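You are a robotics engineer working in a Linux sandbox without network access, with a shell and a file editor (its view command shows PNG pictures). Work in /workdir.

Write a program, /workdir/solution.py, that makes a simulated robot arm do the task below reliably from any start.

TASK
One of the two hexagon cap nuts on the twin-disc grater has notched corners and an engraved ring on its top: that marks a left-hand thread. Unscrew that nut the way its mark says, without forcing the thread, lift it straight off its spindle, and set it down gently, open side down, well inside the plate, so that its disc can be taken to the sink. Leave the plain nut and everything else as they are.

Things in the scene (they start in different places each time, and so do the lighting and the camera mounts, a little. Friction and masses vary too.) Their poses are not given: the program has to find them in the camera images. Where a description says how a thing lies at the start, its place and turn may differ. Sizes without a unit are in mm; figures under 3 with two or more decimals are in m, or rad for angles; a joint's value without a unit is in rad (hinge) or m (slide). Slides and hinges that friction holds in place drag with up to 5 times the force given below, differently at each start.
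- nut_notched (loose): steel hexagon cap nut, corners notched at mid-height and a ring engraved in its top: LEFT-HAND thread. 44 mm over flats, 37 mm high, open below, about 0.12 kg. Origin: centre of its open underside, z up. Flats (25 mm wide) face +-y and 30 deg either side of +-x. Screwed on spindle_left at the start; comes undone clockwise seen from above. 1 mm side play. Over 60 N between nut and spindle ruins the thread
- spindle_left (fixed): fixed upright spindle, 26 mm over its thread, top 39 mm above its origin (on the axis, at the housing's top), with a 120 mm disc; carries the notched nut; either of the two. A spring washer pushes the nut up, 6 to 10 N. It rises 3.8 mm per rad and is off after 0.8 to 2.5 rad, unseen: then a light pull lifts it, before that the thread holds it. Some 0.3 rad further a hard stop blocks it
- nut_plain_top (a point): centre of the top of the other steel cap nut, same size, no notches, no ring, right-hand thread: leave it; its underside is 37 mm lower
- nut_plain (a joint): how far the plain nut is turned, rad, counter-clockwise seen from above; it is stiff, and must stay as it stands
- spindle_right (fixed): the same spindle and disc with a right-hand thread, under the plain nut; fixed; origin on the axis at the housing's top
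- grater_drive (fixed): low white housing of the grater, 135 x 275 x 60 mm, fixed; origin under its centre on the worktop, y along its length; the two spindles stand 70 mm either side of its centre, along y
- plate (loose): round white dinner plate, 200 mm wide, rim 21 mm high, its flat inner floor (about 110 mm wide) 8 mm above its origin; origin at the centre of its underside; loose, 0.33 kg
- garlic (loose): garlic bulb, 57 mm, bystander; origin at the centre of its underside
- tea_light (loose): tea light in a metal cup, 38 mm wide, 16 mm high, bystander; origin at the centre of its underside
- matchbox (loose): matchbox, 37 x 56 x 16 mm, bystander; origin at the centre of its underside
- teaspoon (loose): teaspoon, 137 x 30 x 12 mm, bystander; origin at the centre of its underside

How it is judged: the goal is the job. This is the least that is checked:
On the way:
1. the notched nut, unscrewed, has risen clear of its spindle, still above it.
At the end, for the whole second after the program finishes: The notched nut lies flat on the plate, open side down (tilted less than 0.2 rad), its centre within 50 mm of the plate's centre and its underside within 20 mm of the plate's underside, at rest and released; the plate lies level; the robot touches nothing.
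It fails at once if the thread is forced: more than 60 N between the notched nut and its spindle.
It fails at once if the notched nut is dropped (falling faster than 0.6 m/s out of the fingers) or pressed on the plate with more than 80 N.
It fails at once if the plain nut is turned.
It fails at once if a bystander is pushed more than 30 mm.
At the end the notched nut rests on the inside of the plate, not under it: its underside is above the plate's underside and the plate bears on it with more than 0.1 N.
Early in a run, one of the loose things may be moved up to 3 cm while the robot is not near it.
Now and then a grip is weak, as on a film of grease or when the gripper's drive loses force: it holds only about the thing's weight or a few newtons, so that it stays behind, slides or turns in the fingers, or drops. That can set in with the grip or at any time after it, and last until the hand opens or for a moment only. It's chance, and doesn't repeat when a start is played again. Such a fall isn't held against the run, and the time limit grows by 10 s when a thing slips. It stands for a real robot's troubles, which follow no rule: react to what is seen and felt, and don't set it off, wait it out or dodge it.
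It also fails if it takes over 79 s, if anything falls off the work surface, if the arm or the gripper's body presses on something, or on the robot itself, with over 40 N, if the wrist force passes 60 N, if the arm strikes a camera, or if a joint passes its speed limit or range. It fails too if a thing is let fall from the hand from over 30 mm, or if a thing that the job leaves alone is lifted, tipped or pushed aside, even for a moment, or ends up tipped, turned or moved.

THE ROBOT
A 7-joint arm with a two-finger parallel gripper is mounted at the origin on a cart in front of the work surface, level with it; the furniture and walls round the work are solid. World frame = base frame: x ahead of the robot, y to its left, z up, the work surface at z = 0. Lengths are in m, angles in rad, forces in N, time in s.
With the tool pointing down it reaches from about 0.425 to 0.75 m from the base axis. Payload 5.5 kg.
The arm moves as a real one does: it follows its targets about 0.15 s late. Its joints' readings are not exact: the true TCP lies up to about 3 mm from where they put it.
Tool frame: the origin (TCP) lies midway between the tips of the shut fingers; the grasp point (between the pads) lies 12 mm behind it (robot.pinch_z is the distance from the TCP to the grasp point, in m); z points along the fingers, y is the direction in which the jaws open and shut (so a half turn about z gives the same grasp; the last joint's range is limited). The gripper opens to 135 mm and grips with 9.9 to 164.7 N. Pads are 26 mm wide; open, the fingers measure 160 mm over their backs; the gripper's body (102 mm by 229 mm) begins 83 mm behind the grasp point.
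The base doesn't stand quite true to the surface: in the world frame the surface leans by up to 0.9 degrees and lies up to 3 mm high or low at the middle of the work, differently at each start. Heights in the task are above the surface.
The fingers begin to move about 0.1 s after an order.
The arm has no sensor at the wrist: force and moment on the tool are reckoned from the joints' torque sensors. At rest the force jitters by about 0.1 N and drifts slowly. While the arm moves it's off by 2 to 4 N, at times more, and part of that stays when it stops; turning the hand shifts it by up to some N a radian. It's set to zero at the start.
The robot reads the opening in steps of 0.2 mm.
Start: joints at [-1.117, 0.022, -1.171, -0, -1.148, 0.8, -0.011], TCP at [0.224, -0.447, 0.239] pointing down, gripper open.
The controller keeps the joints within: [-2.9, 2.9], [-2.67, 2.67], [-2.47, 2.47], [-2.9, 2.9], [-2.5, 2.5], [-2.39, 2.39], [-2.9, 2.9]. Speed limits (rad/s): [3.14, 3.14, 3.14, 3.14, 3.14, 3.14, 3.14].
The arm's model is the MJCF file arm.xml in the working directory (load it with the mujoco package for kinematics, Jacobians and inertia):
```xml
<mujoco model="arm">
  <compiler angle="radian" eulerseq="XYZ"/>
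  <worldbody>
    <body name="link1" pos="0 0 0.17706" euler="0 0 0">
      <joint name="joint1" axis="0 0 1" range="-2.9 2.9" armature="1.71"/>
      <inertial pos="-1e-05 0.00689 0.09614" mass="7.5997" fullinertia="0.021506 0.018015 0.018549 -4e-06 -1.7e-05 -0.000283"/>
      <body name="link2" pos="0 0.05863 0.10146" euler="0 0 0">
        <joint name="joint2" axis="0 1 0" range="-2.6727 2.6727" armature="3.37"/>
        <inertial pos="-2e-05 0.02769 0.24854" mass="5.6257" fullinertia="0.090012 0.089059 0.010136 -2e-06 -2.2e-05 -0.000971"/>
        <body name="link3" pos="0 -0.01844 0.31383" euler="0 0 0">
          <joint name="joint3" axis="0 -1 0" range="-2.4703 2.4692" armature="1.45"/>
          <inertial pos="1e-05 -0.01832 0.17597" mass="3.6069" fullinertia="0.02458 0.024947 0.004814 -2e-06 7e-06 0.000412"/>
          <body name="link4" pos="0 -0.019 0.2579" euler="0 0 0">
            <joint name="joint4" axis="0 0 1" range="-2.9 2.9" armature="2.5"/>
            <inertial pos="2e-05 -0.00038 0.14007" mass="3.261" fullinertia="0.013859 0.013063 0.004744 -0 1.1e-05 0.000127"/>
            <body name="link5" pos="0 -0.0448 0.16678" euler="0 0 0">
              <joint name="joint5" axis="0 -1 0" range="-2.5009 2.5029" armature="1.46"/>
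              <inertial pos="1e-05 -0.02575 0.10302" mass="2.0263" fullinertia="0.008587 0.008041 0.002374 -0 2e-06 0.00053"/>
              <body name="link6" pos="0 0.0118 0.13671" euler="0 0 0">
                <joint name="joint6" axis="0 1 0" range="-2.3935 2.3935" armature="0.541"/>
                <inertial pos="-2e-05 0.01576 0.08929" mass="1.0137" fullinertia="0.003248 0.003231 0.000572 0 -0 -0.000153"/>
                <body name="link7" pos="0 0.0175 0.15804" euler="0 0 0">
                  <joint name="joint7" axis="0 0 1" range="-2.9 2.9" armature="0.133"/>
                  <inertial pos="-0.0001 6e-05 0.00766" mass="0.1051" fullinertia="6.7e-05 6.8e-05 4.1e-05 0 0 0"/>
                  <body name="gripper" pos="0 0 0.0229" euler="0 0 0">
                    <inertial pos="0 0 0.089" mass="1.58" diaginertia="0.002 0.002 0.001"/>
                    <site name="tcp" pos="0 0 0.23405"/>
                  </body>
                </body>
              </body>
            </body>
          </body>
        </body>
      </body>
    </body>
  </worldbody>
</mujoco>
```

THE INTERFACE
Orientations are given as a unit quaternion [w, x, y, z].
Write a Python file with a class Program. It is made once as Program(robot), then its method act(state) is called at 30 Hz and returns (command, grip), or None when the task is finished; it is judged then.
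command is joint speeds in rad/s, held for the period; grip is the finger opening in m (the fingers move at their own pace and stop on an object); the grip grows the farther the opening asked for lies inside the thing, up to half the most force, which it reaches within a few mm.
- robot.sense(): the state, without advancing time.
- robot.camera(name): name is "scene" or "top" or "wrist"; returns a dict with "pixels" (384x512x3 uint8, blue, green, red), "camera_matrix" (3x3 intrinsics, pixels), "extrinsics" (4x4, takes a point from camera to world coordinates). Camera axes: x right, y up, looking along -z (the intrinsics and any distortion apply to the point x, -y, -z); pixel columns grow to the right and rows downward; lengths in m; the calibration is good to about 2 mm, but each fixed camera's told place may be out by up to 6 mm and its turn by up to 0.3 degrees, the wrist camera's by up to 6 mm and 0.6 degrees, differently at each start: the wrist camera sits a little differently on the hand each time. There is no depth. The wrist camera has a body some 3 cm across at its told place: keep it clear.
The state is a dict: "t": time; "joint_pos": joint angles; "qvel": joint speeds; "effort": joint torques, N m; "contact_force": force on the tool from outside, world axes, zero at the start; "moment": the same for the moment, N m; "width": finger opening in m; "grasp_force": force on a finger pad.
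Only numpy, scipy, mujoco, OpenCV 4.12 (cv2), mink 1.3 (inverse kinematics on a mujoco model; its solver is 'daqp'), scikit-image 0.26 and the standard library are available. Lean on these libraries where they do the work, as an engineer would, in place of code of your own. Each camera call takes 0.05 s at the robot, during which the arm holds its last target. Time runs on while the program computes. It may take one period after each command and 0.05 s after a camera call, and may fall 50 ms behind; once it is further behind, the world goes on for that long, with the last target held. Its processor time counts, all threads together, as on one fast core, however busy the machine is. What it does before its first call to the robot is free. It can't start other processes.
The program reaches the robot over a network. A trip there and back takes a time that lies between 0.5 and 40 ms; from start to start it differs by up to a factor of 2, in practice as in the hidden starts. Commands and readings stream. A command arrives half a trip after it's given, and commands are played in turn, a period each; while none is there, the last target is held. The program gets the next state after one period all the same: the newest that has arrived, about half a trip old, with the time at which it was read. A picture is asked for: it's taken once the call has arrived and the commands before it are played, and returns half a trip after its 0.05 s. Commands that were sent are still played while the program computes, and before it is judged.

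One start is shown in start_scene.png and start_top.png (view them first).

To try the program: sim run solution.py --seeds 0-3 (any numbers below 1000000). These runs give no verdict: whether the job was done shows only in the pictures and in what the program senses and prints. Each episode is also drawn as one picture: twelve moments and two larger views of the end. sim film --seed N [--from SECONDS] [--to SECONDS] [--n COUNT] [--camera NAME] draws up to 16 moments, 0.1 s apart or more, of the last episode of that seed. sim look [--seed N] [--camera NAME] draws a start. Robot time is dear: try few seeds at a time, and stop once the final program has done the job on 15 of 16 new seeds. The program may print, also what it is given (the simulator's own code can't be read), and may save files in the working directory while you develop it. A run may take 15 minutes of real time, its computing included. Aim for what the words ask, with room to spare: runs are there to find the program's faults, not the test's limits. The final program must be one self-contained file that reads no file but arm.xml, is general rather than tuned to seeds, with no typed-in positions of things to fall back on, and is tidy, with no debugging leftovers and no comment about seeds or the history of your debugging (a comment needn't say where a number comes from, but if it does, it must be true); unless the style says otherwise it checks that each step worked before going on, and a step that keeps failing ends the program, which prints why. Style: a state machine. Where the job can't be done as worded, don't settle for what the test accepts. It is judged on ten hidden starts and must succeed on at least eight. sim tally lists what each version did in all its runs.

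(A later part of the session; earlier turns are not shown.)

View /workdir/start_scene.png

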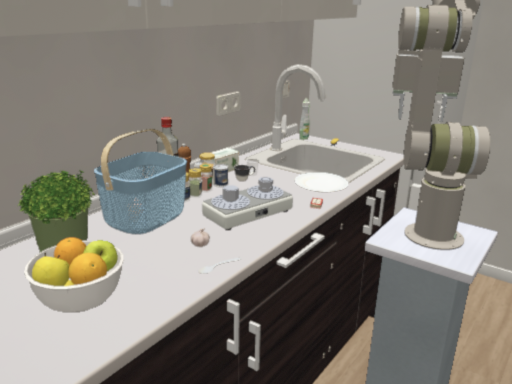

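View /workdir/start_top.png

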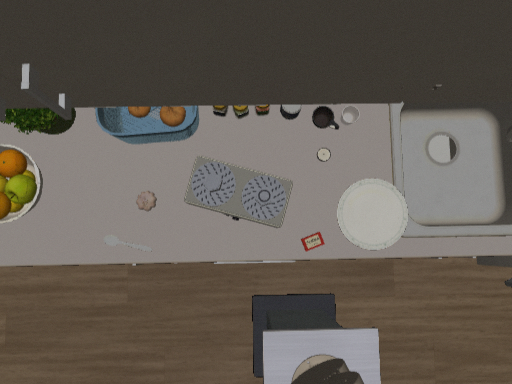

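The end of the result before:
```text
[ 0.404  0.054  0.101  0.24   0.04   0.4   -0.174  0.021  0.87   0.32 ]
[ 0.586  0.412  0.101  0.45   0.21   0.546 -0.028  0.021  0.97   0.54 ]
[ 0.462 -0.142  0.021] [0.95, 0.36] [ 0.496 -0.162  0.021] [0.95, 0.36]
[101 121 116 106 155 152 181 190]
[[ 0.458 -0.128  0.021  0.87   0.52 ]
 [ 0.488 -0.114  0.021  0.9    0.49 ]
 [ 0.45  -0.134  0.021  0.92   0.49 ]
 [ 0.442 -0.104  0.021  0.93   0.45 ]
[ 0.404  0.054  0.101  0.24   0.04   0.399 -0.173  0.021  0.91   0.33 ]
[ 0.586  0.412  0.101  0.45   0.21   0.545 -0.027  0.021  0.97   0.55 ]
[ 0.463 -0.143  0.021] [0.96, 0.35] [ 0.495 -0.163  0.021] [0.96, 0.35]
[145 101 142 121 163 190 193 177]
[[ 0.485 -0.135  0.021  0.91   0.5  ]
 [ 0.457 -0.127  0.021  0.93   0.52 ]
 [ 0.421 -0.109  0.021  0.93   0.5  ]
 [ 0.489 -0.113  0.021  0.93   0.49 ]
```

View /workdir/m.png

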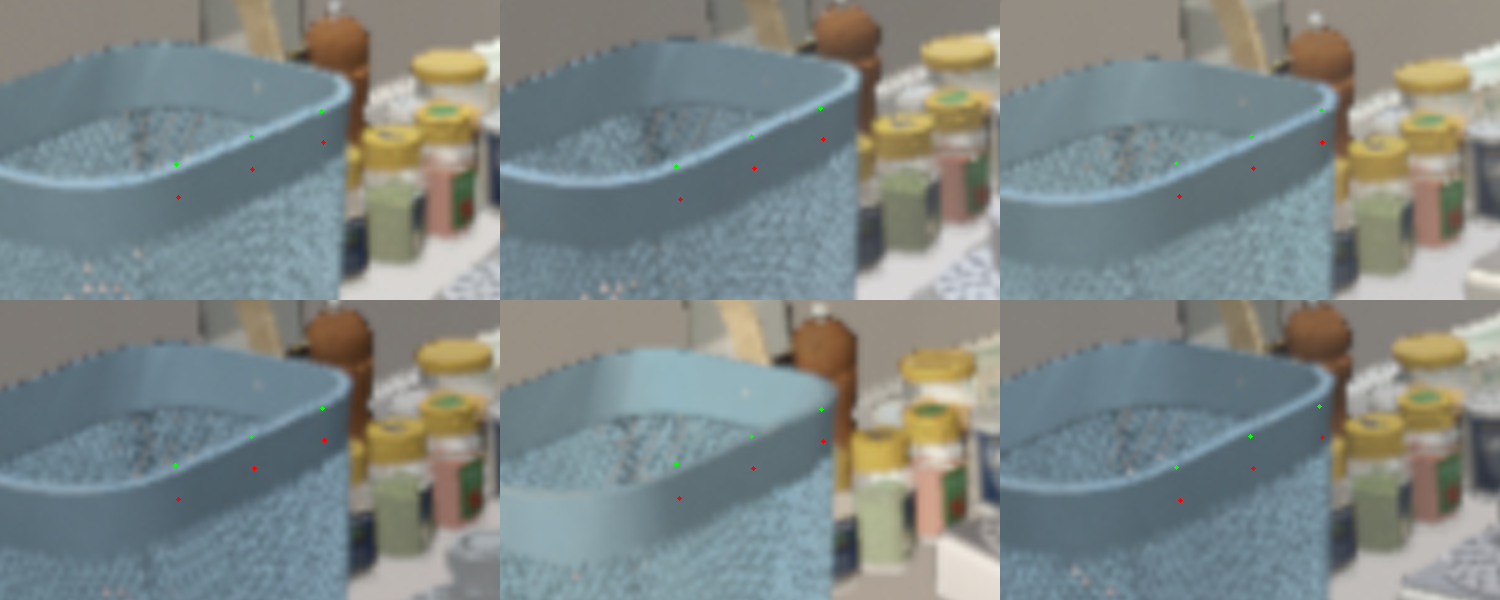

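```bash
cd /workdir; cat > part_head.py <<'E'
"""Unscrew the marked (left-hand) cap nut of the grater and set it down on the plate.

A state machine: each state is a generator that yields joint speeds and returns the next state.

    survey -> approach -> calibrate -> grasp -> unscrew -> lift -> carry -> set_down -> verify
    a slip on the spindle -> let_go -> grasp;  a nut lost on the way -> search -> grasp -> lift

Lengths in m, angles in rad, forces in N. Yaw is the bearing of the tool's x axis, the wrist camera's side.
"""
import cv2
import mink
import mujoco
import numpy as np
from scipy import ndimage, optimize
from scipy.spatial.transform import Rotation

DT = 1 / 30
UP = np.array([0.0, 0.0, 1.0])

# Sizes of the things.
NUT_FLATS, NUT_HEIGHT, RING_RADIUS = 0.044, 0.037, 0.0145
THREAD_RISE, LONGEST_TURN = 0.0038, 2.9
DISC_TOP, NUT_ABOVE_DISC, SPINDLE_TOP = 0.064, 0.002, 0.099
PLATE_RADIUS, PLATE_RIM, PLATE_FLOOR = 0.098, 0.021, 0.008

# The kitchen: the stretch of worktop that is searched, and the fixtures the arm has to keep off.
WORK_CENTRE, WORK_HALF_SIZE = (0.53, 0.05), np.array([0.20, 0.45])
CABINET_FRONT, CABINET_BOTTOM = 0.620, 0.580
BASKET_CORNER, BASKET_CORNER_RADIUS, BASKET_TOP = np.array([0.722, 0.385]), 0.058, 0.180

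# The arm: joint 6's housing lies across the arm's plane, above the TCP and out to the right.
WRIST_HEIGHT, WRIST_RADIUS, WRIST_LENGTH = 0.415, 0.042, 0.13
BODY_HEIGHT, BODY_RADIUS = 0.0945, 0.126

# Handling.
WIDE, AJAR, SQUEEZE = 0.100, 0.066, 0.036
TIP_CLEARANCE = 0.004
PULL = 10.0
KNOCK = 30.0
MOST_GRASPS = 6


class Abort(Exception):
    """The job cannot go on; the message says why."""


E
cat > part_arm.py <<'E'

# ---------------------------------------------------------------- arm

def bearing(point):
    return np.arctan2(point[1], point[0])


def overhang(point):
    """How far the wrist reaches in under the wall cabinet, margin included, with the tool upright at `point`."""
    return point[0] + WRIST_LENGTH * max(np.sin(bearing(point)), 0) + WRIST_RADIUS + 0.018 - CABINET_FRONT


def clear_of_cabinet(point, z):
    """The place at height z, at `point` or short of it, where the upright tool may rise freely."""
    point = np.array([point[0], point[1], z])
    for _ in range(3):
        point[0] -= max(overhang(point), 0)
    return point


class Arm:
    """Turns a set-point into joint speeds: TCP place, yaw, lean towards the base and the bend of joint 6."""

    def __init__(self):
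        model = mujoco.MjModel.from_xml_path("arm.xml")
        self.target, self.reading = mink.Configuration(model), mink.Configuration(model)
        self.tool = mink.FrameTask("tcp", "site", position_cost=1.0, orientation_cost=0.5)
        self.posture = mink.PostureTask(model, cost=np.array([0, 0, 0, 0, 0, 0.1, 0]))
        self.limits = [mink.ConfigurationLimit(model),
                       mink.VelocityLimit(model, {f"joint{i}": 2.4 for i in range(1, 8)})]

    def start_at(self, joints):
        self.target.update(joints)
        pose = self.pose(joints)
        self.place, self.lean, self.bend = pose[:3, 3].copy(), 0.0, joints[5]
        self.yaw = bearing(pose[:3, 0]) % (2 * np.pi)

    def pose(self, joints):
        self.reading.update(joints)
        return self.reading.get_transform_frame_to_world("tcp", "site").as_matrix()

    def speeds(self):
        turn = (Rotation.from_rotvec(self.lean * np.cross(heading(bearing(self.place)), UP))
                * Rotation.from_euler("xz", [np.pi, self.yaw]))
        self.tool.set_target(mink.SE3.from_rotation_and_translation(mink.SO3.from_matrix(turn.as_matrix()), self.place))
        self.posture.set_target(np.full(7, self.bend))
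        speeds = mink.solve_ik(self.target, [self.tool, self.posture], DT, "daqp", 1e-8, limits=self.limits)
        self.target.integrate_inplace(speeds, DT)
        return speeds

E
cat > part_main.py <<'E'

# ---------------------------------------------------------------- the job

class Program:
    def __init__(self, robot):
        self.robot, self.arm = robot, Arm()
        self.state = None
        self.opening = WIDE
        self.mount = None               # wrist camera in the tool frame, as told
        self.camera_error = np.zeros(3)  # what it adds to a place near the fingers, in the tool frame
        self.nut = None                 # top centre of the nut where it last stood
        self.plate = None
        self.disc = DISC_TOP            # height of the disc's face, as the arm reckons it
        self.held_at = None             # top centre of the gripped nut, in the tool frame
        self.on_spindle, self.threaded = True, True
        self.turned, self.grasps = 0.0, 0
        self.machine = self.run()

    def act(self, state):
        self.state = state
        speeds = next(self.machine, None)
        return None if speeds is None else (speeds, self.opening)

    def run(self):
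        self.arm.start_at(self.state["joint_pos"])
        step = self.survey
        try:
            while step:
                print(f"{self.state['t']:5.1f} s  {step.__name__}")
                step = yield from step()
            print("Done: the notched nut stands on the plate.")
        except Abort as reason:
            print(f"Stopped in {step.__name__}: {reason}")

    # ---- sensing

    @property
    def force(self):
        return np.asarray(self.state["contact_force"])

    @property
    def tcp(self):
        return self.arm.pose(self.state["joint_pos"])[:3, 3]

    def gripping(self):
        """Are the jaws shut on two flats?"""
        return abs(self.state["width"] - NUT_FLATS) < 0.002

    def wrist_shot(self):
        """A wrist picture with the mount's error taken out, and the tool's pose at that moment."""
        shot = dict(self.robot.camera("wrist"))
        shot["extrinsics"] = np.array(shot["extrinsics"])
        tool = shot["extrinsics"] @ np.linalg.inv(self.mount)
        shot["extrinsics"][:3, 3] -= tool[:3, :3] @ self.camera_error
        return shot, tool

    def look_at_nut(self, reach=0.02):
        """Update the standing nut's place from the wrist camera; returns the picture and the tool's pose."""
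        for _ in range(3):
            yield from self.settle()
            shot, tool = self.wrist_shot()
            top = find_ring(shot, self.nut, reach)
            if top is not None:
                self.nut = top
                return shot, tool
        raise Abort("the ring on the nut is not to be seen")

    def slip(self):
        """How far the nut has slid in the fingers since it was gripped; infinite if it is not there."""
        shot, tool = self.wrist_shot()
        expected = tool[:3, :3] @ self.held_at + tool[:3, 3]
        top = find_ring(shot, expected, 0.02)
        return np.inf if top is None else np.linalg.norm(top - expected)

    # ---- motions

    def wait(self, seconds):
        for _ in range(round(seconds / DT)):
            yield self.arm.speeds()

    def settle(self):
        yield from self.wait(0.2)
        for _ in range(20):
            if np.abs(self.state["qvel"]).max() < 0.015:
                break
            yield self.arm.speeds()

    def move(self, place=None, yaw=None, lean=0.0, speed=0.25, until=lambda: False):
        """Smooth straight move of the set-point; returns False if `until` cut it short."""
        arm = self.arm
        place = arm.place if place is None else place
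        bend = np.interp(overhang(place), [-0.15, 0.0], [0.8, 1.7])
        start = np.array([*arm.place, arm.yaw, arm.lean, arm.bend])
        change = np.array([*place, arm.yaw if yaw is None else yaw, lean, bend]) - start
        distance = np.linalg.norm(change[:3])
        seconds = max(0.2, distance / speed, 2.5 * np.sqrt(distance), *(np.abs(change[3:]) / [1.1, 0.25, 0.6]))
        at_rest = self.force
        for u in np.linspace(0, 1, int(seconds / DT) + 2)[1:]:
            if np.linalg.norm(self.force - at_rest) > KNOCK:
                raise Abort("the hand ran into something")
            if until():
                return False
            now = start + change * u ** 3 * (10 - 15 * u + 6 * u * u)
            arm.place, (arm.yaw, arm.lean, arm.bend) = now[:3], now[3:]
            yield arm.speeds()
        return True

    def move_to_height(self, z, **how):
        return (yield from self.move(np.append(self.arm.place[:2], z), **how))

    def feel_down(self, depth):
        """Creep down until something bears on the tool; returns the TCP's height then, or None."""
        yield from self.settle()
        free = self.force[2]
        for _ in range(round(depth / (0.005 * DT))):
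            if self.force[2] - free > 4.0:
                height = self.tcp[2]
                yield from self.move_to_height(self.arm.place[2] + 0.0008)
                return height
            self.arm.place = self.arm.place - 0.005 * DT * UP
            yield self.arm.speeds()
        return None

    def give_way(self, force):
        """Shift the set-point sideways with a side force that is more than the sensing can account for."""
        side = force[:2]
        size = np.linalg.norm(side)
        if size > 8.0:
            self.arm.place = self.arm.place + np.append(side / size, 0) * min(1e-4 * (size - 8.0), 0.003) * DT

    def yaw_for(self, joint7):
        return bearing(self.nut) + np.pi - joint7

    def yaw_off_basket(self):
        """The yaw that turns the gripper body's broad side to the basket."""
        return np.pi + bearing(BASKET_CORNER - self.nut[:2])

    def beside_basket(self):
        return np.linalg.norm(BASKET_CORNER - self.nut[:2]) < BASKET_CORNER_RADIUS + BODY_RADIUS + 0.008

    @property
    def ceiling(self):
        """Highest TCP height with the wrist under the cabinet."""
        return self.disc - DISC_TOP + CABINET_BOTTOM - WRIST_HEIGHT - WRIST_RADIUS - 0.008

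    # ---- states

    def survey(self):
        """Find the marked nut and the plate from above."""
        for _ in range(3):
            shot = self.robot.camera("top")
            self.nut, self.plate = find_marked_nut(shot), find_plate(shot, WORK_CENTRE, WORK_HALF_SIZE)
            if self.nut is not None and self.plate is not None:
                told = self.robot.camera("wrist")["extrinsics"]
                self.mount = np.linalg.inv(self.arm.pose(self.robot.sense()["joint_pos"])) @ told
                return self.approach
            yield from self.wait(0.3)
        raise Abort(f"the top camera does not show the {'marked nut' if self.nut is None else 'plate'}")

    def approach(self):
        """Come down short of the cabinet and go in level, with the nut between the open fingers."""
        yield from self.move(clear_of_cabinet(self.nut, 0.15), np.pi, speed=0.3)
        yield from self.move_to_height(self.nut[2] + 0.004)
        yield from self.move(self.nut + 0.004 * UP)
        yield from self.look_at_nut(0.028)
        return self.calibrate

    def calibrate(self):
        """Feel the disc's height, and view the nut from all round to part its place from the camera's error."""
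        hover = self.nut * [1, 1, 0] + self.arm.place[2] * UP
        self.opening = 0.082
        yield from self.move(hover, self.yaw_off_basket())
        yield from self.move_to_height(DISC_TOP + 0.010)
        self.disc = yield from self.feel_down(0.022)
        if self.disc is None:
            raise Abort("the fingertips found no disc under the nut")
        hover[2] = self.disc + 0.032
        yield from self.move(hover)
        rows, seen = [], []
        for joint7 in (0.3, -0.8, -1.9):
            yield from self.move(yaw=self.yaw_for(joint7))
            _, tool = yield from self.look_at_nut()
            rows.append(np.hstack([np.eye(3)[:, :2], tool[:3, :3]]))
            seen.append(self.nut - (self.disc + NUT_ABOVE_DISC + NUT_HEIGHT) * UP)
        rows, seen = np.vstack(rows), np.concatenate(seen)
        answer = np.linalg.lstsq(rows, seen, rcond=None)[0]
        if np.abs(rows @ answer - seen).max() > 0.002:
            raise Abort("the views of the nut do not agree")
        self.camera_error = answer[2:]
        return self.grasp

    def grasp(self):
        """Centre the jaws on two flats and shut them."""
        self.grasps += 1
        if self.grasps > MOST_GRASPS:
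            raise Abort(f"the nut slipped or stuck in each of {MOST_GRASPS} grasps")
        shot, _ = yield from self.look_at_nut()
        wanted = self.yaw_for(-1.5) if self.threaded else self.yaw_off_basket()
        square = find_flats(shot, self.nut) + np.pi / 2
        yaw = square + np.round((wanted - square) / (np.pi / 3)) * np.pi / 3
        lowest = self.nut[2] - NUT_HEIGHT + TIP_CLEARANCE
        above_basket = max(lowest, self.disc - DISC_TOP + BASKET_TOP + 0.004 - BODY_HEIGHT)
        turning_height = above_basket if self.beside_basket() else lowest
        self.high_grip = self.threaded and turning_height > lowest
        if self.arm.place[2] < turning_height:
            yield from self.move_to_height(turning_height)
        yield from self.move(np.append(self.nut[:2], self.arm.place[2]), yaw)
        yield from self.move_to_height(turning_height if self.threaded else lowest)
        self.opening = NUT_FLATS + 0.012
        _, tool = yield from self.look_at_nut()
        yield from self.move(self.arm.place + (self.nut - tool[:3, 3]) * [1, 1, 0])
        yield from self.settle()
        self.no_load = self.force
        for self.opening in np.linspace(NUT_FLATS + 0.004, SQUEEZE, 18):
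            self.give_way(self.force - self.no_load)
            yield self.arm.speeds()
        yield from self.wait(0.2)
        if not self.gripping():
            return self.let_go
        _, tool = yield from self.look_at_nut()
        self.held_at = tool[:3, :3].T @ (self.nut - tool[:3, 3])
        return self.unscrew if self.on_spindle else self.lift

    def unscrew(self):
        """Pull lightly, and turn clockwise for as long as the thread holds the nut down."""
        arm = self.arm
        start_yaw, start_z, start_torque = arm.yaw, arm.place[2], self.state["moment"][2]
        rate = 0.0
        deadline = self.state["t"] + 15.0
        while True:
            load = self.force - self.no_load
            pull, torque = -load[2], self.state["moment"][2] - start_torque
            turn = start_yaw - arm.yaw
            if arm.place[2] - start_z - THREAD_RISE * turn > 0.005:
                break
            if not self.gripping():
                return self.let_go
            if np.linalg.norm(load) > 40.0 or torque > 3.0 or turn > LONGEST_TURN or self.state["t"] > deadline:
                print("stuck", load, torque, turn)
                return self.let_go
            rate = min(rate + 1.0 * DT, 0.45) if pull > 0.4 * PULL else 0.0
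            arm.yaw -= rate * DT
            arm.place = arm.place + (THREAD_RISE * rate + np.clip(1.5e-4 * (PULL - pull), -0.004, 0.004)) * DT * UP
            self.give_way(load)
            yield arm.speeds()
        yield from self.settle()
        if self.slip() > 0.0025:
            return self.let_go
        self.threaded = False
        if self.high_grip:
            yield from self.move_to_height(arm.place[2] - 0.004)
            return self.let_go
        return self.lift

    def let_go(self):
        """Open the hand round the nut, to grip it afresh."""
        self.opening = AJAR
        yield from self.wait(0.5)
        return self.grasp

    def lift(self):
        """Straight up; under the cabinet the hand leans back once the nut is off the spindle."""
        arm = self.arm
        top = self.disc - DISC_TOP + SPINDLE_TOP + 0.035
        under_cabinet = overhang(arm.place) > 0
        while arm.place[2] < (self.ceiling if under_cabinet else top):
            load = self.force - self.no_load
            self.give_way(load)
            arm.place = arm.place + np.clip(0.02 + 0.001 * load[2], -0.002, 0.02) * DT * UP
            yield arm.speeds()
        yield from self.settle()
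        print("slip", self.slip())
        if under_cabinet:
            lean = np.arcsin(overhang(arm.place) / (WRIST_HEIGHT * np.cos(bearing(arm.place))))
            yield from self.move(lean=lean)
            yield from self.move_to_height(top, lean=lean)
        return self.carry

    def carry(self):
        """Take the nut over the plate, and see where the plate is now."""
        yield from self.move(clear_of_cabinet(self.plate, self.arm.place[2]), bearing(self.plate) + np.pi)
        yield from self.settle()
        shot, _ = self.wrist_shot()
        self.plate = find_plate(shot, self.plate, 0.06)
        print("slip", self.slip(), self.plate)
        if self.plate is None:
            raise Abort("the wrist camera does not show the plate")
        return self.set_down

    def set_down(self):
        """Lower the nut until the plate bears it, then open the hand."""
        below_tcp = NUT_HEIGHT + self.held_at[2]
        floor = self.disc - DISC_TOP + PLATE_FLOOR
        yield from self.move(np.append(self.plate[:2], floor + below_tcp + 0.010))
        height = yield from self.feel_down(0.022)
        if height is None:
            raise Abort("the nut met no plate")
        self.nut = self.tcp - self.held_at[2] * UP
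        print("floor", height - below_tcp, floor)
        self.opening = AJAR
        yield from self.wait(0.6)
        return self.verify

    def verify(self):
        """Draw back and see the nut standing level, well inside the plate."""
        yield from self.move_to_height(self.nut[2] + 0.04)
        shot, _ = yield from self.look_at_nut()
        print(self.nut, find_plate(shot, self.plate, 0.03))
        return None
E
cat > part_dev.py <<'E'

import pickle, uuid, atexit
_P = Program
class _R:
    def __init__(s, r, shots): s.r, s.shots = r, shots
    def sense(s): return s.r.sense()
    def camera(s, n):
        d = s.r.camera(n); s.shots.append(dict(d, name=n, t=s.p.state['t'])); return d
class Program(_P):
    def __init__(s, robot):
        s.shots, s.log = [], []; r = _R(robot, s.shots); r.p = s
        super().__init__(r); s.id = uuid.uuid4().hex[:5]; print('log', s.id); s.name=''
    def dump(s): pickle.dump((s.log, s.shots), open(f'd/r_{s.id}.pkl', 'wb'))
    def act(s, st):
        try: out = super().act(st)
        except BaseException: s.dump(); raise
        f = s.machine.gi_frame
        if f is not None: s.name = f.f_locals['step'].__name__
        a = s.arm
        s.log.append(dict(st, p=a.place.copy(), yaw=a.yaw, opening=s.opening, step=s.name, tcp=s.tcp))
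        if out is None:
            print('disc %.4f' % s.disc, 'cam', (s.camera_error*1e3).round(1), 'held', None if s.held_at is None else (s.held_at*1e3).round(1)); s.dump()
        return out
E
cat > mk.sh <<'E'
cat part_head.py part_vision.py part_arm.py part_main.py > solution.py; cat solution.py part_dev.py > dev.py
E
sh mk.sh; sim run dev.py --seeds 1,0
```

```text
seed 1: ran (36.31 s, 0.22 s of it while the program computed)
  peaks (forces smoothed over 0.04 s; joint_speed as a share of its limit): {'wrist_N': 21.85, 'joint_speed': 0.62}
  printed:
    log c59a8
      0.0 s  survey
      0.0 s  approach
      3.7 s  calibrate
     12.7 s  grasp
     16.1 s  unscrew
     24.6 s  lift
    slip 0.00048154364915527963
     27.3 s  carry
    slip 0.0003128994831366551 [ 0.488 -0.158  0.021]
     29.0 s  set_down
    floor 0.005018008378680071 0.007076922128732614
     33.9 s  verify
    [ 0.48276024 -0.1591027   0.03815208] [ 0.48  -0.158  0.021]
    Done: the notched nut stands on the plate.
    disc 0.0631 cam [-4.1 -4.5 -3.8] held [ -0.1  -0.4 -33.8]
seed 0: ran (35.2 s, 0.34 s of it while the program computed)
  peaks (forces smoothed over 0.04 s; joint_speed as a share of its limit): {'wrist_N': 25.31, 'joint_speed': 0.6}
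  printed:
    log 35120
      0.0 s  survey
      0.0 s  approach
      4.5 s  calibrate
     12.5 s  grasp
     15.5 s  unscrew
     22.4 s  lift
    slip 9.05867166977479e-05
     25.8 s  carry
    slip 0.00012525214821760723 [ 0.476 -0.158  0.021]
     27.6 s  set_down
    floor 0.006266500319148383 0.010122233755090547
     32.8 s  verify
    [ 0.47978337 -0.15221737  0.03465467] [ 0.474 -0.148  0.021]
    Done: the notched nut stands on the plate.
    disc 0.0661 cam [-4.8  1.1 -7.8] held [  0.5   0.3 -35.9]
seed 0 drawn, picture: /workdir/pics/film_16_0.png
seed 1 drawn, picture: /workdir/pics/film_16_1.png
2 run
```

View /workdir/pics/film_16_0.png

```bash
cd /workdir; python -c "import matplotlib" ; cat > pl.py <<'E'
import sys,pickle,numpy as np
np.set_printoptions(precision=1,suppress=True,floatmode='fixed',sign=' ')
L,S=pickle.load(open(f'd/r_{sys.argv[1]}.pkl','rb'));a,b,n=float(sys.argv[2]),float(sys.argv[3]),int(sys.argv[4])
L=[l for l in L if a<=l['t']<=b];p0=L[0]['p']*[1,1,0]
for l in L[::n]: print('%.2f %-8s'%(l['t'],l['step']),'q7 %.2f'%l['joint_pos'][6],'set',np.round((l['p']-p0)*1e3,2),'z %.2f'%(l['tcp'][2]*1e3),'F',l['contact_force'],'Mz %.2f'%l['moment'][2],'w %.1f g %.0f'%(l['width']*1e3,l['grasp_force']))
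E
python pl.py 35120 7 9.2 2; python pl.py 35120 14 25 4; python pl.py 35120 30.5 33 2
```

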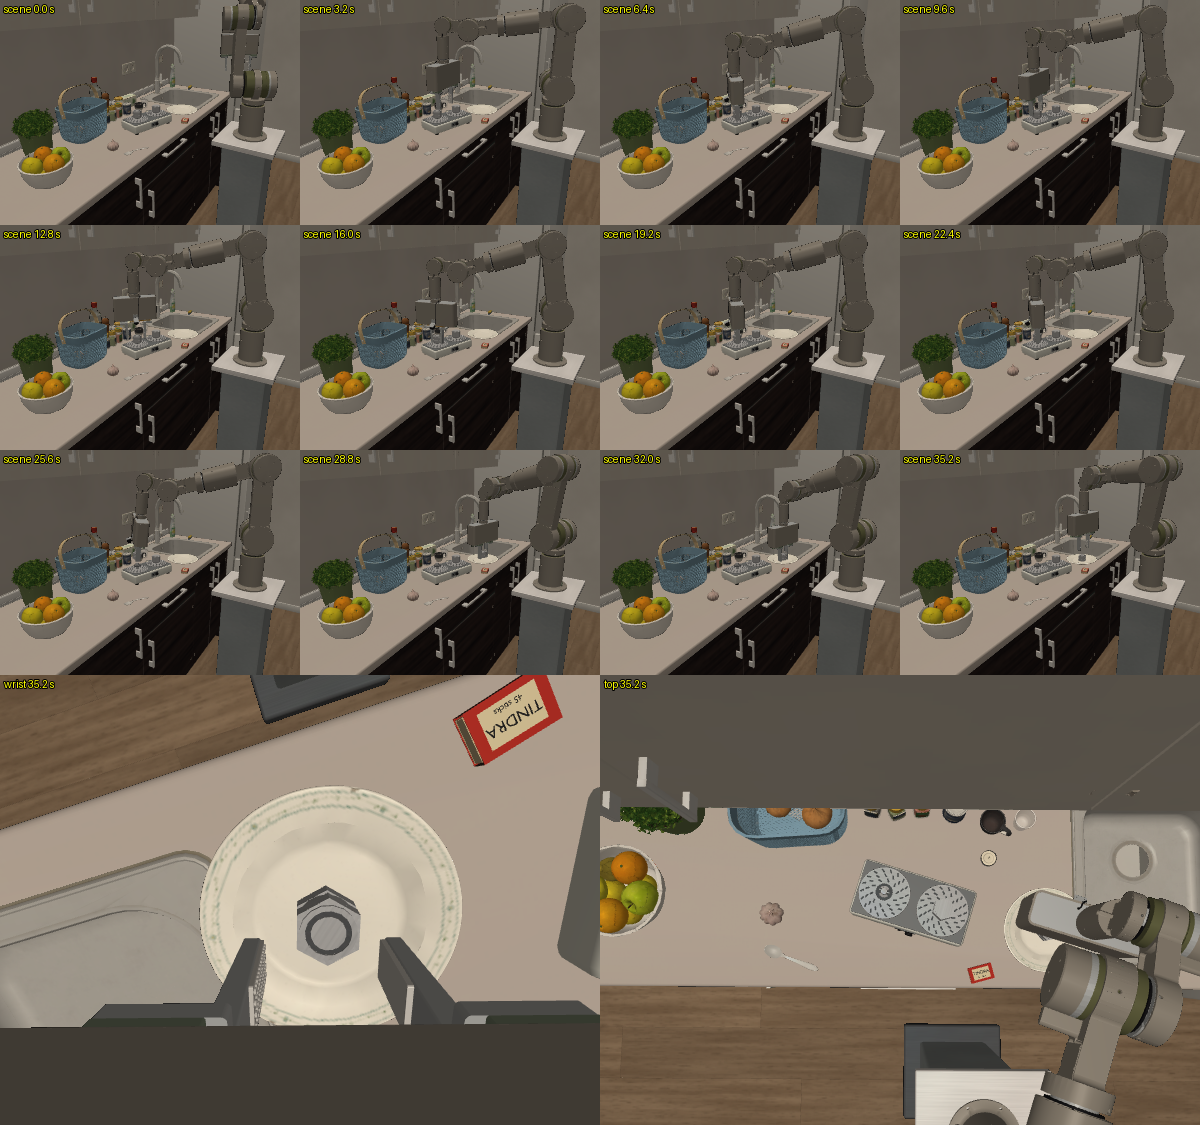

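```text
7.00 calibrate q7 -0.38 set [  0.0   0.0  68.7] z 70.26 F [-10.3  -7.1  -1.5] Mz -0.61 w 82.1 g 0
7.07 calibrate q7 -0.38 set [  0.0   0.0  68.3] z 69.93 F [-10.4  -7.2  -1.5] Mz -0.60 w 82.1 g 0
7.13 calibrate q7 -0.38 set [  0.0   0.0  68.0] z 69.60 F [-10.5  -7.0  -1.3] Mz -0.61 w 82.1 g 0
7.20 calibrate q7 -0.38 set [  0.0   0.0  67.7] z 69.26 F [-10.2  -6.7  -1.3] Mz -0.59 w 82.1 g 0
7.27 calibrate q7 -0.38 set [  0.0   0.0  67.3] z 68.93 F [-10.1  -6.7  -1.5] Mz -0.58 w 82.1 g 0
7.33 calibrate q7 -0.38 set [  0.0   0.0  67.0] z 68.59 F [-10.1  -7.2  -1.7] Mz -0.59 w 82.1 g 0
7.40 calibrate q7 -0.38 set [  0.0   0.0  66.7] z 68.26 F [-9.9 -7.4 -1.5] Mz -0.60 w 82.1 g 0
7.47 calibrate q7 -0.38 set [  0.0   0.0  66.3] z 67.93 F [-9.6 -7.6 -1.8] Mz -0.57 w 82.1 g 0
7.53 calibrate q7 -0.38 set [  0.0   0.0  66.0] z 67.60 F [-9.4 -7.3 -1.6] Mz -0.55 w 82.1 g 0
7.60 calibrate q7 -0.38 set [  0.0   0.0  65.7] z 67.26 F [-9.2 -7.2 -1.7] Mz -0.54 w 82.1 g 0
7.67 calibrate q7 -0.38 set [  0.0   0.0  65.3] z 66.93 F [-9.1 -6.9 -1.9] Mz -0.54 w 82.1 g 0
7.73 calibrate q7 -0.38 set [  0.0   0.0  65.0] z 66.59 F [-9.0 -6.7 -2.0] Mz -0.55 w 82.1 g 0
7.80 calibrate q7 -0.38 set [  0.0   0.0  64.7] z 66.26 F [-8.8 -6.6 -1.9] Mz -0.51 w 82.1 g 0
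7.87 calibrate q7 -0.38 set [  0.0   0.0  64.5] z 66.12 F [-12.3  -8.7   5.3] Mz -0.35 w 82.1 g 4
7.93 calibrate q7 -0.38 set [  0.0   0.0  64.8] z 66.10 F [-14.3  -9.8   9.5] Mz -0.21 w 82.1 g 6
8.00 calibrate q7 -0.38 set [  0.0   0.0  65.2] z 66.09 F [-16.1 -10.4  11.7] Mz -0.15 w 82.1 g 7
8.07 calibrate q7 -0.38 set [  0.0   0.0  65.3] z 66.08 F [-16.1 -10.5  11.7] Mz -0.14 w 82.1 g 7
8.13 calibrate q7 -0.38 set [  0.0   0.0  66.1] z 66.08 F [-16.0 -10.5  11.6] Mz -0.16 w 82.1 g 7
8.20 calibrate q7 -0.38 set [  0.0   0.0  70.0] z 66.09 F [-16.0 -10.5  11.7] Mz -0.15 w 82.1 g 7
8.27 calibrate q7 -0.38 set [  0.0   0.0  77.4] z 66.09 F [-16.1 -10.4  11.7] Mz -0.15 w 82.1 g 7
8.33 calibrate q7 -0.38 set [  0.0   0.0  86.0] z 66.07 F [-6.8 -7.0 12.3] Mz -0.65 w 82.1 g 7
8.40 calibrate q7 -0.38 set [  0.0   0.0  93.4] z 66.44 F [-9.5 -6.6 -3.1] Mz -0.56 w 82.1 g 0
8.47 calibrate q7 -0.38 set [  0.0   0.0  97.4] z 70.68 F [-9.6 -7.9 -3.3] Mz -0.53 w 82.1 g 0
8.53 calibrate q7 -0.38 set [  0.0   0.0  98.1] z 79.11 F [-8.9 -6.9 -1.8] Mz -0.52 w 82.1 g 0
8.60 calibrate q7 -0.38 set [  0.0   0.0  98.1] z 87.27 F [-9.4 -8.3 -1.0] Mz -0.58 w 82.1 g 0
8.67 calibrate q7 -0.38 set [  0.0   0.0  98.1] z 92.62 F [-10.8  -8.0  -0.7] Mz -0.61 w 82.1 g 0
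8.73 calibrate q7 -0.38 set [  0.0   0.0  98.1] z 95.38 F [-10.0  -7.9  -0.9] Mz -0.59 w 82.1 g 0
8.80 calibrate q7 -0.35 set [  0.0   0.0  98.1] z 96.65 F [-9.9 -7.8 -1.3] Mz -0.56 w 82.1 g 0
8.87 calibrate q7 -0.30 set [  0.0   0.0  98.1] z 97.11 F [-10.3  -6.9  -1.1] Mz -0.56 w 82.1 g 0
8.93 calibrate q7 -0.22 set [  0.0   0.0  98.1] z 97.24 F [-11.0  -7.0  -1.1] Mz -0.58 w 82.1 g 0
9.00 calibrate q7 -0.12 set [  0.0   0.0  98.1] z 97.27 F [-11.4  -7.3  -0.3] Mz -0.60 w 82.1 g 0
9.07 calibrate q7 -0.00 set [  0.0   0.0  98.1] z 97.28 F [-12.1  -7.5  -1.1] Mz -0.62 w 82.1 g 0
9.13 calibrate q7 0.11 set [  0.0   0.0  98.1] z 97.29 F [-11.2  -5.0  -1.3] Mz -0.56 w 82.1 g 0
9.20 calibrate q7 0.19 set [  0.0   0.0  98.1] z 97.29 F [-9.8 -4.7 -0.2] Mz -0.48 w 82.1 g 0
14.00 grasp    q7 -1.38 set [  0.0   0.0  72.0] z 74.62 F [ -7.0 -13.2   0.1] Mz -0.67 w 66.5 g 0
14.20 grasp    q7 -1.38 set [-0.7 -0.5 72.0] z 73.22 F [ -7.1 -13.2   0.0] Mz -0.67 w 56.2 g 0
14.33 grasp    q7 -1.38 set [-1.1 -0.7 72.0] z 72.34 F [ -7.2 -13.5   0.0] Mz -0.69 w 56.0 g 0
14.47 grasp    q7 -1.38 set [-1.1 -0.7 72.0] z 71.03 F [ -6.9 -14.1  -0.1] Mz -0.70 w 56.0 g 0
14.60 grasp    q7 -1.38 set [-1.1 -0.7 72.0] z 70.73 F [ -6.9 -14.2   0.0] Mz -0.72 w 56.0 g 0
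14.73 grasp    q7 -1.38 set [-1.1 -0.7 72.0] z 70.69 F [ -6.9 -14.2  -0.1] Mz -0.72 w 49.3 g 0
14.87 grasp    q7 -1.38 set [-1.1 -0.7 72.0] z 70.76 F [ -4.7 -13.7  -0.3] Mz -0.73 w 44.9 g 1
15.00 grasp    q7 -1.38 set [-1.1 -0.7 72.0] z 70.76 F [ -7.9 -14.6  -0.2] Mz -0.73 w 43.7 g 82
15.13 grasp    q7 -1.38 set [-1.1 -0.7 72.0] z 71.09 F [ -4.8 -14.0  -8.5] Mz -0.74 w 43.7 g 82
15.27 grasp    q7 -1.38 set [-1.1 -0.7 72.0] z 71.24 F [ -4.0 -14.5 -11.7] Mz -0.78 w 43.7 g 82
15.40 grasp    q7 -1.38 set [-1.1 -0.7 72.0] z 71.33 F [ -3.7 -14.8 -13.8] Mz -0.79 w 43.7 g 82
15.53 unscrew  q7 -1.38 set [-1.1 -0.7 72.0] z 71.39 F [ -4.6 -13.6 -14.9] Mz -0.81 w 43.7 g 82
15.73 unscrew  q7 -1.38 set [-1.1 -0.7 72.0] z 71.42 F [ -6.4 -13.5 -14.9] Mz -0.80 w 43.7 g 82
15.87 unscrew  q7 -1.37 set [-1.1 -0.7 72.0] z 71.45 F [ -8.0 -15.2 -14.3] Mz -0.75 w 43.7 g 82
16.00 unscrew  q7 -1.35 set [-1.1 -0.7 72.1] z 71.54 F [ -8.8 -13.8 -13.3] Mz -0.69 w 43.7 g 82
16.13 unscrew  q7 -1.30 set [-1.1 -0.7 72.3] z 71.65 F [ -9.3 -13.9 -12.8] Mz -0.67 w 43.7 g 82
16.27 unscrew  q7 -1.25 set [-1.1 -0.7 72.4] z 71.76 F [ -8.8 -13.7 -11.5] Mz -0.70 w 43.7 g 82
16.40 unscrew  q7 -1.19 set [-1.1 -0.7 72.6] z 71.92 F [-10.2 -13.6 -11.3] Mz -0.74 w 43.7 g 82
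16.53 unscrew  q7 -1.13 set [-1.1 -0.7 72.8] z 72.09 F [ -8.8 -13.0 -10.9] Mz -0.70 w 43.7 g 82
16.67 unscrew  q7 -1.07 set [-1.1 -0.7 73.1] z 72.30 F [ -9.5 -11.1  -9.8] Mz -0.68 w 43.7 g 82
16.80 unscrew  q7 -1.01 set [-1.1 -0.7 73.3] z 72.49 F [ -9.9 -11.8 -10.2] Mz -0.67 w 43.7 g 82
16.93 unscrew  q7 -0.95 set [-1.1 -0.7 73.5] z 72.64 F [ -9.1 -12.4  -9.2] Mz -0.72 w 43.7 g 82
17.07 unscrew  q7 -0.89 set [-1.1 -0.7 73.8] z 72.83 F [ -9.2 -11.4  -6.9] Mz -0.69 w 43.7 g 82
17.20 unscrew  q7 -0.83 set [-1.1 -0.7 74.1] z 73.01 F [ -9.9 -11.5  -6.9] Mz -0.69 w 43.7 g 82
17.33 unscrew  q7 -0.77 set [-1.1 -0.7 74.4] z 73.22 F [ -9.8 -12.2  -6.4] Mz -0.72 w 43.7 g 82
17.47 unscrew  q7 -0.71 set [-1.1 -0.7 74.7] z 73.42 F [-10.6 -14.2  -6.2] Mz -0.81 w 43.7 g 82
17.60 unscrew  q7 -0.65 set [-1.1 -0.7 75.0] z 73.60 F [-11.3 -13.0  -8.0] Mz -0.80 w 43.7 g 82
17.73 unscrew  q7 -0.59 set [-1.1 -0.7 75.2] z 73.73 F [-11.5 -10.9  -5.7] Mz -0.78 w 43.7 g 82
17.87 unscrew  q7 -0.53 set [-1.1 -0.7 75.6] z 73.87 F [-11.7  -9.3  -4.3] Mz -0.71 w 43.7 g 82
18.00 unscrew  q7 -0.47 set [-1.1 -0.7 75.8] z 73.99 F [-10.4  -8.8  -2.0] Mz -0.65 w 43.7 g 82
18.13 unscrew  q7 -0.44 set [-1.1 -0.7 75.9] z 74.38 F [-7.4 -7.2 -9.1] Mz -0.61 w 43.7 g 82
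18.27 unscrew  q7 -0.43 set [-1.1 -0.7 75.8] z 74.89 F [ -5.2  -6.8 -21.4] Mz -0.67 w 43.7 g 82
18.40 unscrew  q7 -0.41 set [-1.1 -0.7 75.6] z 75.19 F [ -5.8  -7.6 -27.1] Mz -0.65 w 43.7 g 82
18.53 unscrew  q7 -0.38 set [-1.1 -0.7 75.8] z 77.59 F [-12.9 -11.5   1.8] Mz -0.64 w 43.7 g 82
18.67 unscrew  q7 -0.36 set [-1.1 -0.7 76.0] z 77.87 F [-12.1 -10.4   1.0] Mz -0.62 w 43.7 g 82
18.80 unscrew  q7 -0.36 set [-1.1 -0.7 76.3] z 77.87 F [-12.0 -10.1   0.5] Mz -0.62 w 43.7 g 82
18.93 unscrew  q7 -0.35 set [-1.1 -0.7 76.5] z 77.77 F [-9.5 -8.8 -0.2] Mz -0.60 w 43.7 g 82
19.07 unscrew  q7 -0.35 set [-1.1 -0.7 76.7] z 77.70 F [-8.7 -8.7 -0.3] Mz -0.60 w 43.7 g 82
19.20 unscrew  q7 -0.35 set [-1.1 -0.7 76.8] z 77.65 F [-7.7 -8.1  0.2] Mz -0.62 w 43.7 g 82
19.33 unscrew  q7 -0.35 set [-1.1 -0.7 77.0] z 77.67 F [-8.1 -7.8 -0.5] Mz -0.61 w 43.7 g 82
19.47 unscrew  q7 -0.35 set [-1.1 -0.7 77.2] z 77.91 F [-8.2 -8.0 -0.6] Mz -0.62 w 43.7 g 82
19.60 unscrew  q7 -0.35 set [-1.1 -0.7 77.4] z 77.98 F [-7.6 -7.7 -0.5] Mz -0.61 w 43.7 g 82
19.73 unscrew  q7 -0.35 set [-1.1 -0.7 77.6] z 78.04 F [-7.4 -7.5 -0.3] Mz -0.62 w 43.7 g 82
19.87 unscrew  q7 -0.35 set [-1.1 -0.7 77.8] z 78.11 F [-7.3 -7.5 -0.4] Mz -0.61 w 43.7 g 82
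20.00 unscrew  q7 -0.35 set [-1.1 -0.7 78.0] z 78.18 F [-7.1 -7.2 -0.2] Mz -0.61 w 43.7 g 82
20.13 unscrew  q7 -0.35 set [-1.1 -0.7 78.2] z 78.29 F [-7.5 -6.0  0.3] Mz -0.60 w 43.7 g 82
20.27 unscrew  q7 -0.35 set [-1.1 -0.7 78.4] z 78.37 F [-6.9 -6.1 -0.3] Mz -0.61 w 43.7 g 82
20.40 unscrew  q7 -0.35 set [-1.1 -0.7 78.6] z 78.46 F [-6.6 -6.6 -0.3] Mz -0.62 w 43.7 g 82
20.53 unscrew  q7 -0.35 set [-1.1 -0.7 78.8] z 78.55 F [-6.1 -6.7 -0.5] Mz -0.61 w 43.7 g 82
20.67 unscrew  q7 -0.35 set [-1.1 -0.7 78.9] z 78.64 F [-5.9 -6.6 -0.6] Mz -0.61 w 43.7 g 82
20.80 unscrew  q7 -0.35 set [-1.1 -0.7 79.1] z 78.72 F [-5.9 -6.5 -0.4] Mz -0.58 w 43.7 g 82
20.93 unscrew  q7 -0.35 set [-1.1 -0.7 79.3] z 78.81 F [-5.9 -6.5 -0.8] Mz -0.62 w 43.7 g 82
21.07 unscrew  q7 -0.35 set [-1.1 -0.7 79.5] z 79.56 F [-6.0 -6.5 -0.5] Mz -0.62 w 43.7 g 82
21.20 unscrew  q7 -0.35 set [-1.1 -0.7 79.7] z 79.78 F [-6.0 -6.3 -0.4] Mz -0.62 w 43.7 g 82
21.33 unscrew  q7 -0.35 set [-1.1 -0.7 79.9] z 80.09 F [-7.8 -7.0 -0.8] Mz -0.60 w 43.7 g 82
21.47 unscrew  q7 -0.35 set [-1.1 -0.7 80.0] z 80.19 F [-8.3 -7.1 -1.0] Mz -0.57 w 43.7 g 82
21.60 unscrew  q7 -0.35 set [-1.1 -0.7 80.2] z 80.29 F [-8.2 -7.3 -1.2] Mz -0.57 w 43.7 g 82
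21.73 unscrew  q7 -0.35 set [-1.1 -0.7 80.4] z 80.38 F [-8.4 -7.2 -1.5] Mz -0.56 w 43.7 g 82
21.87 unscrew  q7 -0.35 set [-1.1 -0.7 80.5] z 80.87 F [-9.1 -7.7 -1.8] Mz -0.56 w 43.7 g 82
22.00 unscrew  q7 -0.35 set [-1.1 -0.7 80.7] z 81.01 F [-9.3 -7.7 -1.8] Mz -0.56 w 43.7 g 82
22.13 unscrew  q7 -0.35 set [-1.1 -0.7 80.9] z 81.11 F [-9.4 -7.8 -2.1] Mz -0.56 w 43.7 g 82
22.27 unscrew  q7 -0.35 set [-1.1 -0.7 81.0] z 81.61 F [-9.4 -7.5 -2.1] Mz -0.57 w 43.7 g 82
22.40 unscrew  q7 -0.35 set [-1.1 -0.7 81.0] z 81.63 F [-9.4 -7.5 -2.1] Mz -0.55 w 43.7 g 82
22.60 lift     q7 -0.35 set [-1.1 -0.7 83.3] z 81.61 F [-9.3 -7.4 -2.1] Mz -0.56 w 43.7 g 82
22.73 lift     q7 -0.35 set [-1.1 -0.7 85.5] z 82.94 F [-9.1 -7.7 -3.0] Mz -0.55 w 43.7 g 82
22.87 lift     q7 -0.35 set [-1.1 -0.7 87.8] z 85.38 F [-9.1 -6.5 -2.4] Mz -0.54 w 43.7 g 82
23.00 lift     q7 -0.35 set [-1.1 -0.7 90.2] z 87.58 F [-9.2 -8.0 -1.7] Mz -0.56 w 43.7 g 82
23.13 lift     q7 -0.35 set [-1.1 -0.7 92.6] z 89.81 F [-9.1 -8.4 -2.1] Mz -0.56 w 43.7 g 82
23.27 lift     q7 -0.35 set [-1.1 -0.7 94.9] z 92.15 F [-10.3  -7.7  -2.5] Mz -0.60 w 43.7 g 82
23.40 lift     q7 -0.35 set [-1.1 -0.7 97.2] z 94.48 F [-10.0  -7.7  -2.6] Mz -0.59 w 43.7 g 82
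23.53 lift     q7 -0.35 set [-1.1 -0.7 99.5] z 96.79 F [-10.0  -7.4  -2.2] Mz -0.59 w 43.7 g 82
23.67 lift     q7 -0.35 set [ -1.1  -0.7 101.8] z 99.11 F [-10.3  -8.8  -2.4] Mz -0.64 w 43.7 g 82
23.80 lift     q7 -0.35 set [ -1.1  -0.7 104.1] z 101.42 F [-10.4  -8.9  -2.7] Mz -0.63 w 43.7 g 82
23.93 lift     q7 -0.35 set [ -1.1  -0.7 106.4] z 103.73 F [-10.1  -8.3  -3.3] Mz -0.61 w 43.7 g 82
24.07 lift     q7 -0.35 set [ -1.1  -0.7 108.5] z 105.99 F [-9.8 -8.8 -4.4] Mz -0.60 w 43.7 g 82
24.20 lift     q7 -0.35 set [ -1.1  -0.7 110.6] z 108.15 F [-9.4 -9.0 -3.8] Mz -0.59 w 43.7 g 82
24.33 lift     q7 -0.35 set [ -1.1  -0.7 112.7] z 110.25 F [-9.0 -9.7 -3.4] Mz -0.58 w 43.7 g 82
24.47 lift     q7 -0.35 set [ -1.1  -0.7 115.0] z 112.39 F [-9.8 -9.7 -3.0] Mz -0.64 w 43.7 g 82
24.60 lift     q7 -0.35 set [ -1.1  -0.7 117.2] z 114.60 F [-9.9 -8.2 -2.7] Mz -0.60 w 43.7 g 82
24.73 lift     q7 -0.35 set [ -1.1  -0.7 117.2] z 116.77 F [-11.3  -8.1  -2.2] Mz -0.64 w 43.7 g 82
24.93 lift     q7 -0.35 set [ -1.1  -0.7 117.2] z 117.78 F [-11.3  -7.7  -2.6] Mz -0.65 w 43.7 g 82
30.52 set_down q7 -0.05 set [  0.0   0.0  13.1] z 14.65 F [-5.7  0.2 -2.5] Mz -0.23 w 43.7 g 82
30.59 set_down q7 -0.05 set [  0.0   0.0  12.8] z 14.32 F [-5.6  0.4 -2.4] Mz -0.24 w 43.7 g 82
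30.66 set_down q7 -0.05 set [  0.0   0.0  12.4] z 13.98 F [-5.7  0.2 -2.3] Mz -0.25 w 43.7 g 82
30.73 set_down q7 -0.05 set [  0.0   0.0  12.1] z 13.65 F [-5.7  0.4 -2.2] Mz -0.24 w 43.7 g 82
30.79 set_down q7 -0.05 set [  0.0   0.0  11.8] z 13.32 F [-5.7  0.4 -1.9] Mz -0.24 w 43.7 g 82
30.86 set_down q7 -0.05 set [  0.0   0.0  11.4] z 12.99 F [-5.7  0.3 -1.7] Mz -0.24 w 43.7 g 82
30.93 set_down q7 -0.05 set [  0.0   0.0  11.1] z 12.65 F [-6.0  0.1 -1.4] Mz -0.25 w 43.7 g 82
30.99 set_down q7 -0.05 set [  0.0   0.0  10.8] z 12.32 F [-5.9 -0.1 -1.5] Mz -0.23 w 43.7 g 82
31.06 set_down q7 -0.05 set [  0.0   0.0  10.4] z 11.98 F [-5.9 -0.2 -1.7] Mz -0.23 w 43.7 g 82
31.12 set_down q7 -0.05 set [  0.0   0.0  10.1] z 11.65 F [-5.9 -0.1 -1.5] Mz -0.23 w 43.7 g 82
31.19 set_down q7 -0.05 set [ 0.0  0.0  9.8] z 11.31 F [-5.6 -0.1 -1.6] Mz -0.23 w 43.7 g 82
31.26 set_down q7 -0.05 set [ 0.0  0.0  9.4] z 10.98 F [-5.4 -0.2 -1.9] Mz -0.21 w 43.7 g 82
31.32 set_down q7 -0.05 set [ 0.0  0.0  9.1] z 10.65 F [-5.4 -0.2 -2.0] Mz -0.22 w 43.7 g 82
31.39 set_down q7 -0.05 set [ 0.0  0.0  8.8] z 10.32 F [-5.4 -0.2 -1.7] Mz -0.20 w 43.7 g 82
31.46 set_down q7 -0.05 set [ 0.0  0.0  8.4] z 9.98 F [-5.6 -0.2 -1.8] Mz -0.23 w 43.7 g 82
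31.52 set_down q7 -0.05 set [ 0.0  0.0  8.1] z 9.65 F [-5.6 -0.2 -1.9] Mz -0.23 w 43.7 g 82
31.59 set_down q7 -0.05 set [ 0.0  0.0  7.8] z 9.32 F [-5.8 -0.3 -1.7] Mz -0.21 w 43.7 g 82
31.66 set_down q7 -0.05 set [ 0.0  0.0  7.4] z 8.98 F [-5.9 -0.4 -1.6] Mz -0.23 w 43.7 g 82
31.73 set_down q7 -0.05 set [ 0.0  0.0  7.1] z 8.65 F [-5.8 -0.4 -1.7] Mz -0.22 w 43.7 g 82
31.79 set_down q7 -0.05 set [ 0.0  0.0  6.8] z 8.32 F [-5.8 -0.4 -1.5] Mz -0.23 w 43.7 g 82
31.86 set_down q7 -0.05 set [ 0.0  0.0  6.4] z 7.99 F [-5.5 -0.5 -1.4] Mz -0.20 w 43.7 g 82
31.93 set_down q7 -0.05 set [ 0.0  0.0  6.1] z 7.65 F [-5.4 -0.4 -1.7] Mz -0.21 w 43.7 g 82
31.99 set_down q7 -0.05 set [ 0.0  0.0  6.0] z 7.41 F [-7.8  0.4  4.3] Mz -0.14 w 43.7 g 85
32.06 set_down q7 -0.05 set [ 0.0  0.0  6.2] z 7.39 F [-8.4  1.4  8.0] Mz -0.15 w 43.7 g 86
32.12 set_down q7 -0.05 set [ 0.0  0.0  6.6] z 7.39 F [-8.2  1.6  8.5] Mz -0.13 w 43.7 g 87
32.19 set_down q7 -0.05 set [ 0.0  0.0  6.7] z 7.40 F [-8.2  1.6  7.9] Mz -0.15 w 43.7 g 86
32.26 set_down q7 -0.05 set [ 0.0  0.0  6.7] z 7.39 F [-8.2  1.6  7.9] Mz -0.15 w 43.7 g 86
32.33 set_down q7 -0.05 set [ 0.0  0.0  6.7] z 7.39 F [-8.2  1.6  8.0] Mz -0.15 w 43.7 g 86
32.39 set_down q7 -0.05 set [ 0.0  0.0  6.7] z 7.42 F [-7.1 -3.6  7.9] Mz -0.18 w 48.0 g 4
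32.46 set_down q7 -0.05 set [ 0.0  0.0  6.7] z 7.45 F [-6.3 -3.0  9.9] Mz -0.22 w 59.0 g 5
32.52 set_down q7 -0.05 set [ 0.0  0.0  6.7] z 7.46 F [-6.5 -4.0 11.3] Mz -0.22 w 64.3 g 6
32.59 set_down q7 -0.05 set [ 0.0  0.0  6.7] z 7.46 F [-6.6 -4.5 11.6] Mz -0.19 w 65.5 g 6
32.66 set_down q7 -0.05 set [ 0.0  0.0  6.7] z 7.46 F [-6.5 -4.6 11.8] Mz -0.20 w 65.8 g 6
32.73 set_down q7 -0.05 set [ 0.0  0.0  6.7] z 7.46 F [-6.6 -4.5 11.9] Mz -0.18 w 66.0 g 6
32.79 set_down q7 -0.05 set [ 0.0  0.0  6.7] z 7.46 F [-6.8 -4.6 12.0] Mz -0.22 w 66.0 g 6
32.86 verify   q7 -0.05 set [ 0.0  0.0  7.3] z 7.46 F [-6.8 -4.4 11.9] Mz -0.20 w 66.0 g 6
32.92 verify   q7 -0.05 set [  0.0   0.0  10.6] z 7.46 F [-6.8 -4.5 11.9] Mz -0.21 w 66.0 g 6
32.99 verify   q7 -0.05 set [  0.0   0.0  17.8] z 7.46 F [-6.7 -4.5 11.9] Mz -0.19 w 66.0 g 6
Traceback (most recent call last):
  File "<string>", line 1, in <module>
    import matplotlib
ModuleNotFoundError: No module named 'matplotlib'
```

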